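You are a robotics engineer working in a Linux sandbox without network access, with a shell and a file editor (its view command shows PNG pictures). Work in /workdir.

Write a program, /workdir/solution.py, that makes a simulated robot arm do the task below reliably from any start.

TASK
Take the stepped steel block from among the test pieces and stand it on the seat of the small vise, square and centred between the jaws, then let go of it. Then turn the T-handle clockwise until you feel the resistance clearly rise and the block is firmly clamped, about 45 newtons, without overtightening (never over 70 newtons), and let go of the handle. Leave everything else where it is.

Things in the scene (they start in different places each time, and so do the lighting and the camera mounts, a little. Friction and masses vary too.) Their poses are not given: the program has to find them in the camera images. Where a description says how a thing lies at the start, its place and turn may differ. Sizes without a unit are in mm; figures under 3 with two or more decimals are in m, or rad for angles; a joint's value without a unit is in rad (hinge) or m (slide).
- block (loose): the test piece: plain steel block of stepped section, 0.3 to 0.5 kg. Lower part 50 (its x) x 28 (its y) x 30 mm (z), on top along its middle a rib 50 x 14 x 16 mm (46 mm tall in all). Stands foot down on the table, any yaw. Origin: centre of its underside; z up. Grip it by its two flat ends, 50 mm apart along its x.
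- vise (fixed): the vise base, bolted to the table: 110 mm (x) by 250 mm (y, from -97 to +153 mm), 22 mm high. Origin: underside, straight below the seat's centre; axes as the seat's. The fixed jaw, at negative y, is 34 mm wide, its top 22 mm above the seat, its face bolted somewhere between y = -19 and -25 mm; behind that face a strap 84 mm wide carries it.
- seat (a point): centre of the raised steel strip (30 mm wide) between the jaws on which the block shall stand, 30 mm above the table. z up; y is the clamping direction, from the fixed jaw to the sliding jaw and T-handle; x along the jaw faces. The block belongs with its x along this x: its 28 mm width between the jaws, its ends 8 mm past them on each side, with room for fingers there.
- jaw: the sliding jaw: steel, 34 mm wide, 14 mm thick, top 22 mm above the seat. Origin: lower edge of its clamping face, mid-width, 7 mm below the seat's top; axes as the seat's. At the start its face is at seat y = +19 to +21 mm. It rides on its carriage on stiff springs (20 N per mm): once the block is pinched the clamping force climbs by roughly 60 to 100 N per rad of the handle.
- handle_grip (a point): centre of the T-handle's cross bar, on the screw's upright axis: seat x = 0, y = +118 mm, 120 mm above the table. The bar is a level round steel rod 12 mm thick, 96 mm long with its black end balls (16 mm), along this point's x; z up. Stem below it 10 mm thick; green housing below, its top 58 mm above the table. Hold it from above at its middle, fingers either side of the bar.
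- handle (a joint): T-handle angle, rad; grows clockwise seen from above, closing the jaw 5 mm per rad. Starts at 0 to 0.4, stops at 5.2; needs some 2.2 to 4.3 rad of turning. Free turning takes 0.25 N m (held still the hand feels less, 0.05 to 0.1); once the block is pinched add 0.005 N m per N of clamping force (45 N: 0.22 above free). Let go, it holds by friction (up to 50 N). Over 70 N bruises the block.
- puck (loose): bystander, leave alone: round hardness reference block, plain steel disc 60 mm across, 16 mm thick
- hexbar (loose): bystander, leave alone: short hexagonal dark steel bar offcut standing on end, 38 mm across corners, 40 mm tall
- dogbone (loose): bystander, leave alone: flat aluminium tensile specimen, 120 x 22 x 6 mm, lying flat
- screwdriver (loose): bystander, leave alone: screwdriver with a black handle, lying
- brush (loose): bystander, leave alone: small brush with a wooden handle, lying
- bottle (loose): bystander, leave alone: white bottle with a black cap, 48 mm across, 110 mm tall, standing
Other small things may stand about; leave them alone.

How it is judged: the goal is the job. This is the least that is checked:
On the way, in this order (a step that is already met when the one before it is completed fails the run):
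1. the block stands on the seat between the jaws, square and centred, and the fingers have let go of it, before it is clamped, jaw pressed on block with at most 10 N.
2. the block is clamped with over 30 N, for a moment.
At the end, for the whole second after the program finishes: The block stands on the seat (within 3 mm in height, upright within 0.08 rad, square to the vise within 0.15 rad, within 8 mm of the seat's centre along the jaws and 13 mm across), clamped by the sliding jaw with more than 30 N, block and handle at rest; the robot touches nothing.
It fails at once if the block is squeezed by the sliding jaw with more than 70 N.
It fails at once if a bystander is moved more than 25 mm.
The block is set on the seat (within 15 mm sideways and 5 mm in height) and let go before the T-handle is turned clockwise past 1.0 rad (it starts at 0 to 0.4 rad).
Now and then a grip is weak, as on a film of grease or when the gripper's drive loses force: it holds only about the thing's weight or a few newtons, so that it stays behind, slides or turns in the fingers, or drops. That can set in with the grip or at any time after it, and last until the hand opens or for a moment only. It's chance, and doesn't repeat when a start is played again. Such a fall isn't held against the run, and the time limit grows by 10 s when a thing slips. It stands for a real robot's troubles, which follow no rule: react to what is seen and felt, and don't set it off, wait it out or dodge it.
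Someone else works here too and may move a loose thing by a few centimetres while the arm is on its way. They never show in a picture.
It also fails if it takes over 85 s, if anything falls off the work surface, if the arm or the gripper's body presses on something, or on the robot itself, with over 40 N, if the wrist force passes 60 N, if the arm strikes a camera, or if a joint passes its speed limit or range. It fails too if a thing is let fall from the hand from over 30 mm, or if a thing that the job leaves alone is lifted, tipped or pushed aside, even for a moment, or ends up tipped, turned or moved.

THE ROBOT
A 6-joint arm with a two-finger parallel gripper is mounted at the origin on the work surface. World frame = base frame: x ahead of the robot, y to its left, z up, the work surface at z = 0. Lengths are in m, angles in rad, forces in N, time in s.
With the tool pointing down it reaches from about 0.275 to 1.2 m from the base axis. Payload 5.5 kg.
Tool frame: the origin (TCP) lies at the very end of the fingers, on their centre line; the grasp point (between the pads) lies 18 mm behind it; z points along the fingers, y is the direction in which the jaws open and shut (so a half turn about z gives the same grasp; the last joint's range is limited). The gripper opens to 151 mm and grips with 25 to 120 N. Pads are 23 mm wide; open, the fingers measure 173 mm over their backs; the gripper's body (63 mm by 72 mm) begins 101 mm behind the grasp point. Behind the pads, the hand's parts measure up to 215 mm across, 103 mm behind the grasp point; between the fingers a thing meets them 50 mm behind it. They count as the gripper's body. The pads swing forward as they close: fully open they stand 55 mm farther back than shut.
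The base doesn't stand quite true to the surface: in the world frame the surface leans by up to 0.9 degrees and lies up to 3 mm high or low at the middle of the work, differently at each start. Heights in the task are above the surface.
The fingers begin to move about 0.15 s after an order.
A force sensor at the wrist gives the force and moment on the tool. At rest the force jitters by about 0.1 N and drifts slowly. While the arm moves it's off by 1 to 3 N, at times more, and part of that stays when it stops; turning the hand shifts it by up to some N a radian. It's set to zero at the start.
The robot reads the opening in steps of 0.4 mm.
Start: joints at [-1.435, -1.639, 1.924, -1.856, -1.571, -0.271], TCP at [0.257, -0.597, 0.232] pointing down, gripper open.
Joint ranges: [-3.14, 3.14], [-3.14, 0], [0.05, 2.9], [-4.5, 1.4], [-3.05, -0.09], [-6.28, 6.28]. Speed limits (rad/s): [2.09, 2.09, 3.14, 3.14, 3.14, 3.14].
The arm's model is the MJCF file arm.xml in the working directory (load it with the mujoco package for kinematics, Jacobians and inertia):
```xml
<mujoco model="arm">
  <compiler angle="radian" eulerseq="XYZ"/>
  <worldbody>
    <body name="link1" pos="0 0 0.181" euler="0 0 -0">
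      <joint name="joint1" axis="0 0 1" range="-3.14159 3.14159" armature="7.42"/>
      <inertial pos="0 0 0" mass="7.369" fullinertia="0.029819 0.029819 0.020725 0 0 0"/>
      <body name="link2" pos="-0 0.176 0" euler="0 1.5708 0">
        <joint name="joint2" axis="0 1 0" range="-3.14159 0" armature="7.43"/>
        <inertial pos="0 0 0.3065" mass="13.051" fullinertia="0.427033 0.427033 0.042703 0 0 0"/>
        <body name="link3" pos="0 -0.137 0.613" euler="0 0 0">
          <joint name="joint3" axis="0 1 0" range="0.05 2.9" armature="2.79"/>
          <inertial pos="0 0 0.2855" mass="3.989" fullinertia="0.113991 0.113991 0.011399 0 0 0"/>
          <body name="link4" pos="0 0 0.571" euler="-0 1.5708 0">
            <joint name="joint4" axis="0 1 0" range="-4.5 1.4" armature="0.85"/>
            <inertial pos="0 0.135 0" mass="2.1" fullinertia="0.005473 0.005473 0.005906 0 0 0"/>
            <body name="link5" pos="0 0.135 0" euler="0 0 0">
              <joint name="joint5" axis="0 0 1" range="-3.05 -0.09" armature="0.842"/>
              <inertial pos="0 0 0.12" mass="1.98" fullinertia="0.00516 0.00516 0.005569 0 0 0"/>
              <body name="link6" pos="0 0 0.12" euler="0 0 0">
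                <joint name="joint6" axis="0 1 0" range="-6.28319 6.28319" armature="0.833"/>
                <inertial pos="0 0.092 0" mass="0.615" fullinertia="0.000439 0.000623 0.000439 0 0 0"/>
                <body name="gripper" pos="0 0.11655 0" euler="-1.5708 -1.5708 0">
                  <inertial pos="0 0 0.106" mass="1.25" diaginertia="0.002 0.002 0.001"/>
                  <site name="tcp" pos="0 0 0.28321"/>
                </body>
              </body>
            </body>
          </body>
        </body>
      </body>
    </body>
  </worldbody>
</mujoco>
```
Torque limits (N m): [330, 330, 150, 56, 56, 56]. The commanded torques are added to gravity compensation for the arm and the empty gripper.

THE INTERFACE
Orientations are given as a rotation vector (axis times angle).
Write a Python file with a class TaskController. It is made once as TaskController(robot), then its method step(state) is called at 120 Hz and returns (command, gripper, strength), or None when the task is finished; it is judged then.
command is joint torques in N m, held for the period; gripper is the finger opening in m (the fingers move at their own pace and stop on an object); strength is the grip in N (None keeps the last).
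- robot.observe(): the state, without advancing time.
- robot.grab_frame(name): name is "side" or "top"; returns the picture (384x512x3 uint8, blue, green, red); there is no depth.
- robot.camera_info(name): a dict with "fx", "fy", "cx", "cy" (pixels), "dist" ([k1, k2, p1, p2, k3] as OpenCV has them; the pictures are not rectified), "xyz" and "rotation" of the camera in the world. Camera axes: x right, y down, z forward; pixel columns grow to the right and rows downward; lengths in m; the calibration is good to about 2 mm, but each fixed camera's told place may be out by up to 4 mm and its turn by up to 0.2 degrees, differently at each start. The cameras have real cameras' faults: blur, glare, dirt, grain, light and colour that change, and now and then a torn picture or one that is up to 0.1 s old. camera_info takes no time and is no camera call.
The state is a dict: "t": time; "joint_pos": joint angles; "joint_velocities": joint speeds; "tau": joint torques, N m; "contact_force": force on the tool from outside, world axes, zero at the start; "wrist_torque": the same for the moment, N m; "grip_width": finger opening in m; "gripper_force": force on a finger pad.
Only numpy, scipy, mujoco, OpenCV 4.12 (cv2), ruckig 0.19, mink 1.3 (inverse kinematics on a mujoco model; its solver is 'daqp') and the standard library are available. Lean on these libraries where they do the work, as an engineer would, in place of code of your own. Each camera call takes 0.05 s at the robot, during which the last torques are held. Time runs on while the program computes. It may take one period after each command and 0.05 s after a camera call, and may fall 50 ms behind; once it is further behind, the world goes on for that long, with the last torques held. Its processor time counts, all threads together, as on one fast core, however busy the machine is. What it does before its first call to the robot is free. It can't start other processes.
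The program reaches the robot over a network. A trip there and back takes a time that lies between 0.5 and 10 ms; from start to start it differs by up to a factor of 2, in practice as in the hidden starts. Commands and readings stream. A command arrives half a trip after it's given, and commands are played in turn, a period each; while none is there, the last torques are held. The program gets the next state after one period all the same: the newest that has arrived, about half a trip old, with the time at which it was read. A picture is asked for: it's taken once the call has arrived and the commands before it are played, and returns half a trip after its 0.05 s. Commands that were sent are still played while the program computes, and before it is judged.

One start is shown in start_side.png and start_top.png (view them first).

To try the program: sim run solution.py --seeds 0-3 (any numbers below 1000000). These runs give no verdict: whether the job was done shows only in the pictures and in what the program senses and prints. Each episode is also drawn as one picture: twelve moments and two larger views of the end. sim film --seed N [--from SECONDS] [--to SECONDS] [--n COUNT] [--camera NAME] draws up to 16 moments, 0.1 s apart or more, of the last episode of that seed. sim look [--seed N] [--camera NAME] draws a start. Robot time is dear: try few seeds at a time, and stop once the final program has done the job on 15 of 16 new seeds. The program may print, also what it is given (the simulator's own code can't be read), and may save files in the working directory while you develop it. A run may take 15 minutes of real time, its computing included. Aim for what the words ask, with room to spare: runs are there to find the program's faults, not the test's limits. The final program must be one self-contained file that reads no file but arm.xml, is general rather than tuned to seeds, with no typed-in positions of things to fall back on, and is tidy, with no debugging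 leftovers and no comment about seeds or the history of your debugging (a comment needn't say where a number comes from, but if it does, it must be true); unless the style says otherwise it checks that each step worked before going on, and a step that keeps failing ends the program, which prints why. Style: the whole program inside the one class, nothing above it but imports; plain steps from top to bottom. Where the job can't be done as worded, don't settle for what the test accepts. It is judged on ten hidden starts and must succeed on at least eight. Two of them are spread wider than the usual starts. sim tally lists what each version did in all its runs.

View /workdir/start_side.png

View /workdir/start_top.png

```bash
cd /workdir; ls -la; cat arm.xml; sim --help; sim run --help; sim look --help; sim film --help; nproc; python -V
```

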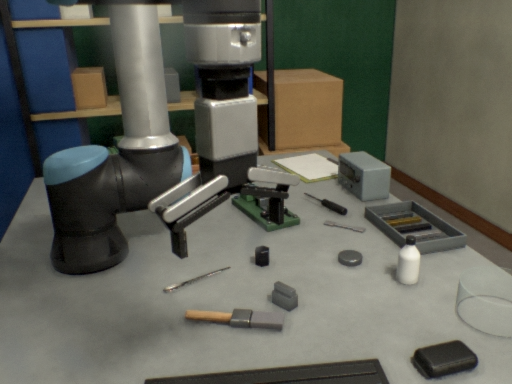

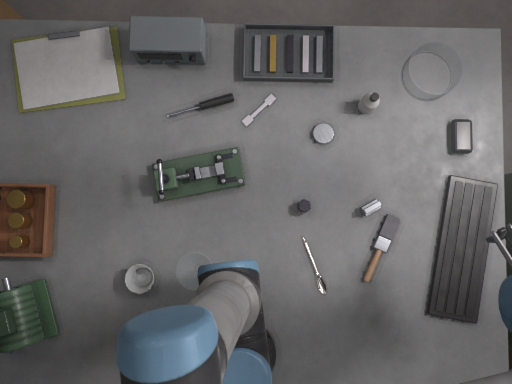

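```text
total 496
drwxr-xr-x  3 agent agent   4096 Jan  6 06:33 .
drwxr-xr-x 23 root  root    4096 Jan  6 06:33 ..
-rw-r--r--  1 agent agent   1917 Jan  1  1970 arm.xml
drwxr-xr-x  2 agent agent   4096 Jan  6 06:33 pics
-rw-r--r--  1 agent agent 264051 Jan  1  1970 start_side.png
-rw-r--r--  1 agent agent 222824 Jan  1  1970 start_top.png
<mujoco model="arm">
  <compiler angle="radian" eulerseq="XYZ"/>
  <worldbody>
    <body name="link1" pos="0 0 0.181" euler="0 0 -0">
      <joint name="joint1" axis="0 0 1" range="-3.14159 3.14159" armature="7.42"/>
      <inertial pos="0 0 0" mass="7.369" fullinertia="0.029819 0.029819 0.020725 0 0 0"/>
      <body name="link2" pos="-0 0.176 0" euler="0 1.5708 0">
        <joint name="joint2" axis="0 1 0" range="-3.14159 0" armature="7.43"/>
        <inertial pos="0 0 0.3065" mass="13.051" fullinertia="0.427033 0.427033 0.042703 0 0 0"/>
        <body name="link3" pos="0 -0.137 0.613" euler="0 0 0">
          <joint name="joint3" axis="0 1 0" range="0.05 2.9" armature="2.79"/>
          <inertial pos="0 0 0.2855" mass="3.989" fullinertia="0.113991 0.113991 0.011399 0 0 0"/>
          <body name="link4" pos="0 0 0.571" euler="-0 1.5708 0">
            <joint name="joint4" axis="0 1 0" range="-4.5 1.4" armature="0.85"/>
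            <inertial pos="0 0.135 0" mass="2.1" fullinertia="0.005473 0.005473 0.005906 0 0 0"/>
            <body name="link5" pos="0 0.135 0" euler="0 0 0">
              <joint name="joint5" axis="0 0 1" range="-3.05 -0.09" armature="0.842"/>
              <inertial pos="0 0 0.12" mass="1.98" fullinertia="0.00516 0.00516 0.005569 0 0 0"/>
              <body name="link6" pos="0 0 0.12" euler="0 0 0">
                <joint name="joint6" axis="0 1 0" range="-6.28319 6.28319" armature="0.833"/>
                <inertial pos="0 0.092 0" mass="0.615" fullinertia="0.000439 0.000623 0.000439 0 0 0"/>
                <body name="gripper" pos="0 0.11655 0" euler="-1.5708 -1.5708 0">
                  <inertial pos="0 0 0.106" mass="1.25" diaginertia="0.002 0.002 0.001"/>
                  <site name="tcp" pos="0 0 0.28321"/>
                </body>
              </body>
            </body>
          </body>
        </body>
      </body>
    </body>
  </worldbody>
</mujoco>usage: sim [-h] {run,look,film,tally} ...

positional arguments:
  {run,look,film,tally}

options:
  -h, --help            show this help message and exit
usage: sim run [-h] [--seeds SEEDS] [--film] program

positional arguments:
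  program

options:
  -h, --help     show this help message and exit
  --seeds SEEDS
  --film
usage: sim look [-h] [--seed SEED] [--camera CAMERA]

options:
  -h, --help       show this help message and exit
  --seed SEED
  --camera CAMERA
usage: sim film [-h] [--seed SEED] [--from START] [--to STOP] [--n N]
                [--camera CAMERA]

options:
  -h, --help       show this help message and exit
  --seed SEED
  --from START
  --to STOP
  --n N
  --camera CAMERA
4
Python 3.13.15
```

```bash
cd /workdir; for s in 0 1 2; do sim look --seed $s; done; sim look --seed 0 --camera foo; ls pics; sim tally
```

```text
picture: /workdir/pics/look_1.png
picture: /workdir/pics/look_2.png
picture: /workdir/pics/look_3.png
look_1.png
look_2.png
look_3.png
no runs yet
refused: cameras: side, top
```

View /workdir/pics/look_1.png

View /workdir/pics/look_2.png

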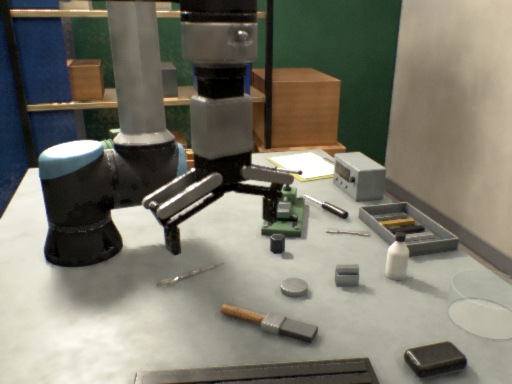

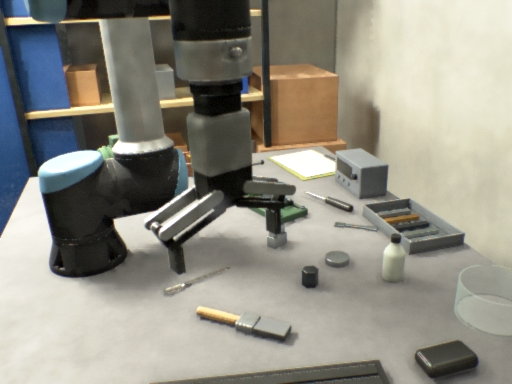

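```bash
cd /workdir; mkdir -p dev data; cat > dev/probe0.py <<'E'
import numpy as np, cv2
class TaskController:
    def __init__(s, robot):
        s.r=robot
        for c in ('side','top'): print(c, robot.camera_info(c))
        print(robot.observe())
    def step(s, st):
        return None
E
sim run dev/probe0.py --seeds 0-1; for s in 0 1 2 3 4 5; do sim look --seed $s --camera top; done
```

```text
seed 0: ran (1.3 s)
  peaks (forces smoothed over 0.04 s; joint_speed as a share of its limit): {'wrist_N': 0.03, 'joint_speed': 0.0}
  printed:
    side {'fx': 482.77333333333337, 'fy': 482.77333333333337, 'cx': 269.9, 'cy': 203.55333333333334, 'dist': array([-0.0103,  0.    ,  0.    ,  0.    ,  0.    ]), 'xyz': array([ 0.14850271, -1.19813895,  0.57387478]), 'rotation': array([-1.93576976,  0.2678395 , -0.19224936])}
    top {'fx': 484.5333333333333, 'fy': 484.0853333333333, 'cx': 256.108, 'cy': 187.148, 'dist': array([0., 0., 0., 0., 0.]), 'xyz': array([ 0.34231139, -0.05915141,  1.39341726]), 'rotation': array([-2.15804051,  2.17160866, -0.10620032])}
    {'t': 0.0, 'joint_pos': array([-1.43499946, -1.63833907,  1.92516204, -1.85598882, -1.5707997 ,
           -0.27100594]), 'joint_velocities': array([ 1.33699776e-03, -7.72607603e-04, -2.69633029e-03, -1.11879583e-03,
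           -2.22070758e-03, -8.48011330e-05]), 'tau': array([-3.05172513e-01, -3.97991736e+01, -4.73049611e+01, -4.55144844e+00,
           -3.09897199e-03,  1.59979715e-03]), 'contact_force': array([0., 0., 0.]), 'wrist_torque': array([-4.32450013e-05, -6.08470984e-04,  3.68070426e-04]), 'gripper_force': 0.0, 'grip_width': 0.150875}
seed 1: ran (1.3 s)
  peaks (forces smoothed over 0.04 s; joint_speed as a share of its limit): {'wrist_N': 0.05, 'joint_speed': 0.0}
  printed:
    side {'fx': 482.77333333333337, 'fy': 482.77333333333337, 'cx': 269.9, 'cy': 203.55333333333334, 'dist': array([-0.0103,  0.    ,  0.    ,  0.    ,  0.    ]), 'xyz': array([ 0.1552877 , -1.17827991,  0.59972242]), 'rotation': array([-1.95239877,  0.31199643, -0.15446383])}
    top {'fx': 484.5333333333333, 'fy': 484.0853333333333, 'cx': 256.108, 'cy': 187.148, 'dist': array([0., 0., 0., 0., 0.]), 'xyz': array([ 0.3444908 , -0.03653683,  1.41502611]), 'rotation': array([-2.14789496,  2.19178095, -0.10865948])}
    {'t': 0.0, 'joint_pos': array([-1.43500387, -1.63833099,  1.92515569, -1.85599307, -1.57080183,
           -0.27099857]), 'joint_velocities': array([-0.00050082,  0.00052256, -0.00230526, -0.00012406,  0.00288972,
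            0.00223029]), 'tau': array([ 4.90221972e-01, -4.04207348e+01, -4.71832622e+01, -4.52713195e+00,
            4.32473312e-02,  3.87320126e-03]), 'contact_force': array([0., 0., 0.]), 'wrist_torque': array([0.00705252, 0.00470141, 0.00265747]), 'gripper_force': 0.0, 'grip_width': 0.150875}
2 run
picture: /workdir/pics/look_5.png
picture: /workdir/pics/look_6.png
picture: /workdir/pics/look_7.png
picture: /workdir/pics/look_8.png
picture: /workdir/pics/look_9.png
picture: /workdir/pics/look_10.png
```

```bash
cd /workdir; ls pics; python -c "
import cv2,numpy as np
I=[cv2.imread(f'pics/look_{i}.png') for i in range(5,11)]
cv2.imwrite('data/m.png',np.vstack([np.hstack(I[:3]),np.hstack(I[3:])]))"
```

View /workdir/data/m.png

```text
look_1.png
look_10.png
look_2.png
look_3.png
look_5.png
look_6.png
look_7.png
look_8.png
look_9.png
```

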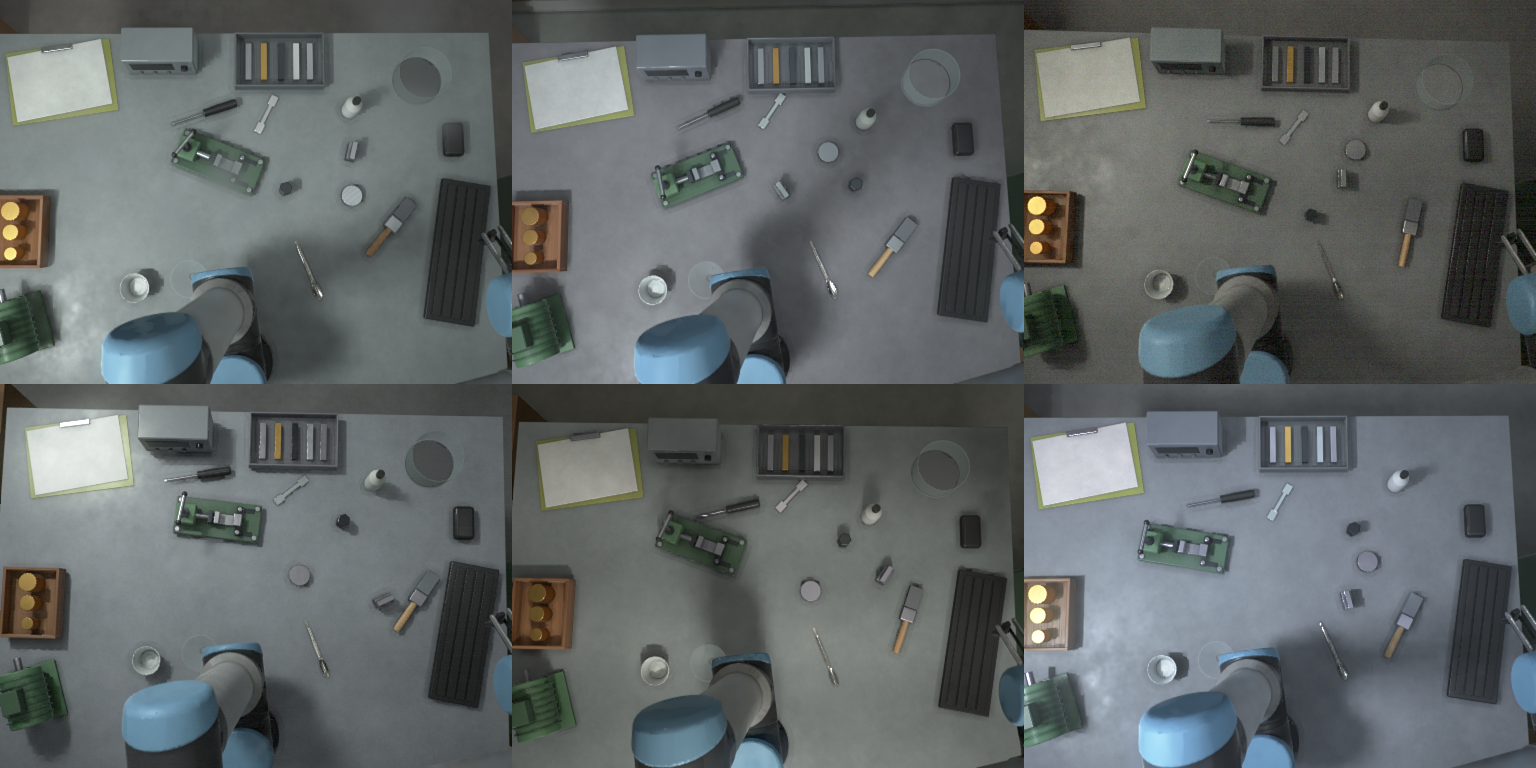

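```bash
cd /workdir; cat > dev/probe1.py <<'E'
import numpy as np, cv2, mujoco, mink, ruckig, pickle, time
from scipy.spatial.transform import Rotation
class TaskController:
    DT=1/120
    def __init__(s, robot):
        s.m=mujoco.MjModel.from_xml_path('arm.xml'); s.d=mujoco.MjData(s.m)
        s.ik=mink.Configuration(s.m); s.task=mink.FrameTask('tcp','site',1.0,0.5)
        s.r=robot; s.st=robot.observe()
        s.q=s.st['joint_pos'].copy(); s.v=np.zeros(6); s.I=np.zeros(6); s.ik.update(s.q)
        T=s.ik.get_transform_frame_to_world('tcp','site'); R=T.rotation().as_matrix()
        s.pose=np.r_[T.translation(),np.arctan2(R[1,0],R[0,0])]
        print(s.pose,R)
        s.log=[]; s.g=s.run(); s.w=0.151
    def step(s,st):
        s.st=st
        try: next(s.g)
        except StopIteration: return None
        R=Rotation.from_euler('ZX',[s.pose[3],np.pi]).as_matrix()
        s.task.set_target(mink.SE3.from_rotation_and_translation(mink.SO3.from_matrix(R),s.pose[:3]))
        v=mink.solve_ik(s.ik,[s.task],s.DT,'daqp',1e-9); s.ik.integrate_inplace(v,s.DT)
        a=np.clip((v-s.v)/s.DT,-15,15); s.v=v
        e=s.q-st['joint_pos']; s.q=s.ik.q.copy()
        s.d.qpos[:]=st['joint_pos']; s.d.qvel[:]=0; mujoco.mj_forward(s.m,s.d)
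        M=np.zeros((6,6)); mujoco.mj_fullM(s.m,s.d,M) if False else None
        s.I+=e*s.DT
        acc=a+600*e+42*(v-st['joint_velocities'])+2500*s.I
        tau=np.zeros(6); mujoco.mj_mulM(s.m,s.d,tau,acc)
        s.log.append(np.r_[st['t'],st['joint_pos'],st['joint_velocities'],e,v,a,tau,st['contact_force'],st['wrist_torque'],st['grip_width'],s.d.site_xpos[0],s.pose])
        return tau,s.w,40
    def move(s,goal,v=0.5):
        i=ruckig.InputParameter(4); i.current_position=list(s.pose); i.target_position=list(goal)
        i.max_velocity=[v]*3+[1.5]; i.max_acceleration=[1.2]*3+[4]; i.max_jerk=[8]*3+[30]; i.synchronization=ruckig.Synchronization.Phase
        tr=ruckig.Trajectory(4); ruckig.Ruckig(4).calculate(i,tr)
        for t in np.arange(s.DT,tr.duration+s.DT,s.DT):
            s.pose=np.array(tr.at_time(min(t,tr.duration))[0]); yield
    def wait(s,T):
        for _ in range(int(T/s.DT)): yield
    def run(s):
        cams={c:s.r.camera_info(c) for c in ('side','top')}
        yield from s.move([0.05,-0.58,0.30,s.pose[3]])
        yield from s.wait(.3)
        fr={'side':[],'top':[]}
        for k in range(5):
            for c in fr:
                fr[c].append(s.r.grab_frame(c)); yield from s.wait(.04)
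        tag='%05d'%(int(abs(cams['top']['xyz'][0])*1e8)%100000); print(tag)
        pickle.dump((cams,fr,np.array(s.log)),open(f'data/look_{tag}.pkl','wb'))
E
sim run dev/probe1.py --seeds 0-1; ls data; python -c "import mujoco;print(mujoco.__version__)"; python -c "import matplotlib"
```

```text
seed 0: stopped at 0.30 s: the force at the wrist passed 60 N (0.3 s)
  peaks (forces smoothed over 0.04 s; joint_speed as a share of its limit): {'wrist_N': 62.56, 'joint_speed': 0.22}
  printed:
    [ 0.25709595 -0.59633239  0.23110484 -1.1639895 ] [[ 3.95678286e-01 -9.18389156e-01 -2.28440171e-04]
     [-9.18387827e-01 -3.95678117e-01  1.62083241e-03]
     [-1.57894368e-03 -4.31531518e-04 -9.99998660e-01]]
seed 1: ran (3.47 s)
  peaks (forces smoothed over 0.04 s; joint_speed as a share of its limit): {'wrist_N': 54.4, 'joint_speed': 1.01}
  printed:
    [ 0.25709324 -0.59633927  0.23110454 -1.16400129] [[ 3.95667459e-01 -9.18393820e-01 -2.30206369e-04]
     [-9.18392495e-01 -3.95667294e-01  1.61803888e-03]
     [-1.57708204e-03 -4.28785533e-04 -9.99998664e-01]]
    49080
seed 1 drawn, picture: /workdir/pics/film_4_1.png
2 run
look_49080.pkl
m.png
3.10.0
Traceback (most recent call last):
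  File "<string>", line 1, in <module>
    import matplotlib
ModuleNotFoundError: No module named 'matplotlib'
```

```bash
cd /workdir; cat > dev/plot.py <<'E'
import numpy as np, cv2
def plot(t, panels, fn, W=1400, H=170):
    cols=[(0,0,220),(0,150,0),(220,0,0),(0,160,200),(200,0,200),(160,160,0),(0,0,0)]
    out=[]
    for name,Y in panels:
        Y=np.asarray(Y).reshape(len(t),-1); im=np.full((H,W,3),255,np.uint8)
        lo,hi=np.nanmin(Y),np.nanmax(Y); hi+=1e-9
        X=(60+(t-t[0])/(t[-1]-t[0])*(W-70))
        for v in np.linspace(lo,hi,5):
            y=int(H-15-(v-lo)/(hi-lo)*(H-30)); cv2.line(im,(60,y),(W,y),(225,225,225)); cv2.putText(im,'%.3g'%v,(0,y+4),0,.38,(0,0,0))
        for tt in np.linspace(t[0],t[-1],11):
            x=int(60+(tt-t[0])/(t[-1]-t[0])*(W-70)); cv2.line(im,(x,0),(x,H-12),(225,225,225)); cv2.putText(im,'%.2f'%tt,(x-20,H-2),0,.35,(0,0,0))
        for k in range(Y.shape[1]):
            cv2.polylines(im,[np.c_[X,H-15-(Y[:,k]-lo)/(hi-lo)*(H-30)].astype(np.int32)],False,cols[k%7])
        cv2.putText(im,name,(70,12),0,.45,(0,0,0)); out.append(im)
    cv2.imwrite(fn,np.vstack(out))
E
python -c "
import pickle,sys;sys.path.insert(0,'dev');from plot import *
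c,f,L=pickle.load(open('data/look_49080.pkl','rb'))
plot(L[:,0],[('qd',L[:,7:13]),('e',L[:,13:19]),('v',L[:,19:25]),('a',L[:,25:31]),('tau',L[:,31:37]),('F',L[:,37:40])],'data/p.png');print(np.diff(L[:40,0]))"
```

View /workdir/data/p.png

```text
[0.0083 0.0084 0.0083 0.0083 0.0084 0.0083 0.0083 0.0084 0.0083 0.0083
 0.0084 0.0083 0.0083 0.0084 0.0083 0.0083 0.0084 0.0083 0.0083 0.0084
 0.0083 0.0083 0.0084 0.0083 0.0083 0.0084 0.0083 0.0083 0.0084 0.0083
 0.0083 0.0084 0.0083 0.0083 0.0084 0.0083 0.0083 0.0084 0.0083]
```

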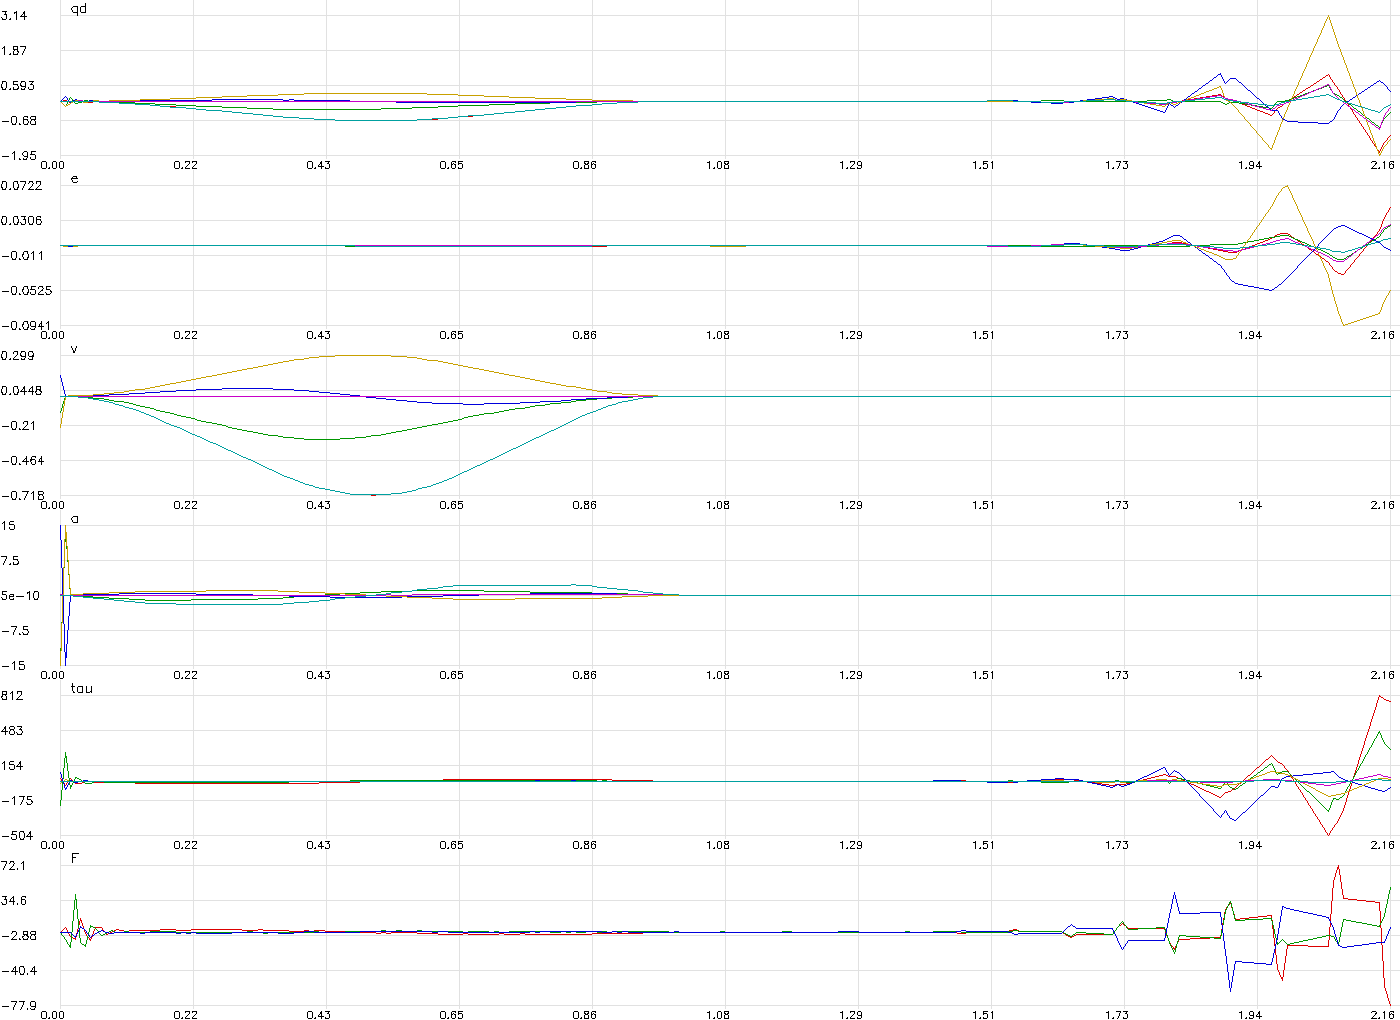

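```bash
cd /workdir; rm data/look_49080.pkl; python - <<'E'
s=open('dev/probe1.py').read()
s=s.replace("s.log=[];","s.coast=False; s.log=[];")
s=s.replace("s.ik.integrate_inplace(v,s.DT)","v*=min(1,0.02+st['t']**2*4); s.ik.integrate_inplace(v,s.DT)")
s=s.replace("acc=a+600*e+42*(v-st['joint_velocities'])+2500*s.I","acc=2000*s.I+(0 if s.coast else a+500*e+36*(v-st['joint_velocities']))")
s=s.replace("fr[c].append(s.r.grab_frame(c)); yield from s.wait(.04)","s.coast=True; yield; s.coast=False; fr[c].append(s.r.grab_frame(c)); yield from s.wait(.06)")
s=s.replace("range(5)","range(4)")
open('dev/probe1.py','w').write(s)
E
sim run dev/probe1.py --seeds 0-1;python -c "
import pickle,sys,glob;sys.path.insert(0,'dev');from plot import *
c,f,L=pickle.load(open(glob.glob('data/look*')[0],'rb'))
plot(L[:,0],[('qd',L[:,7:13]),('e',L[:,13:19]),('ecart',L[:,44:47]-L[:,47:50]),('tau',L[:,31:37]),('F',L[:,37:40]),('M',L[:,40:43])],'data/p.png')"
```

View /workdir/data/p.png

```text
seed 0: ran (3.63 s)
  peaks (forces smoothed over 0.04 s; joint_speed as a share of its limit): {'wrist_N': 4.6, 'joint_speed': 0.35}
  printed:
    [ 0.25709595 -0.59633239  0.23110484 -1.1639895 ] [[ 3.95678286e-01 -9.18389156e-01 -2.28440171e-04]
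     [-9.18387827e-01 -3.95678117e-01  1.62083241e-03]
     [-1.57894368e-03 -4.31531518e-04 -9.99998660e-01]]
    31138
seed 1: ran (3.56 s)
  peaks (forces smoothed over 0.04 s; joint_speed as a share of its limit): {'wrist_N': 3.45, 'joint_speed': 0.35}
  printed:
    [ 0.25709324 -0.59633927  0.23110454 -1.16400129] [[ 3.95667459e-01 -9.18393820e-01 -2.30206369e-04]
     [-9.18392495e-01 -3.95667294e-01  1.61803888e-03]
     [-1.57708204e-03 -4.28785533e-04 -9.99998664e-01]]
    49080
seed 0 drawn, picture: /workdir/pics/film_6_0.png
seed 1 drawn, picture: /workdir/pics/film_6_1.png
2 run
```

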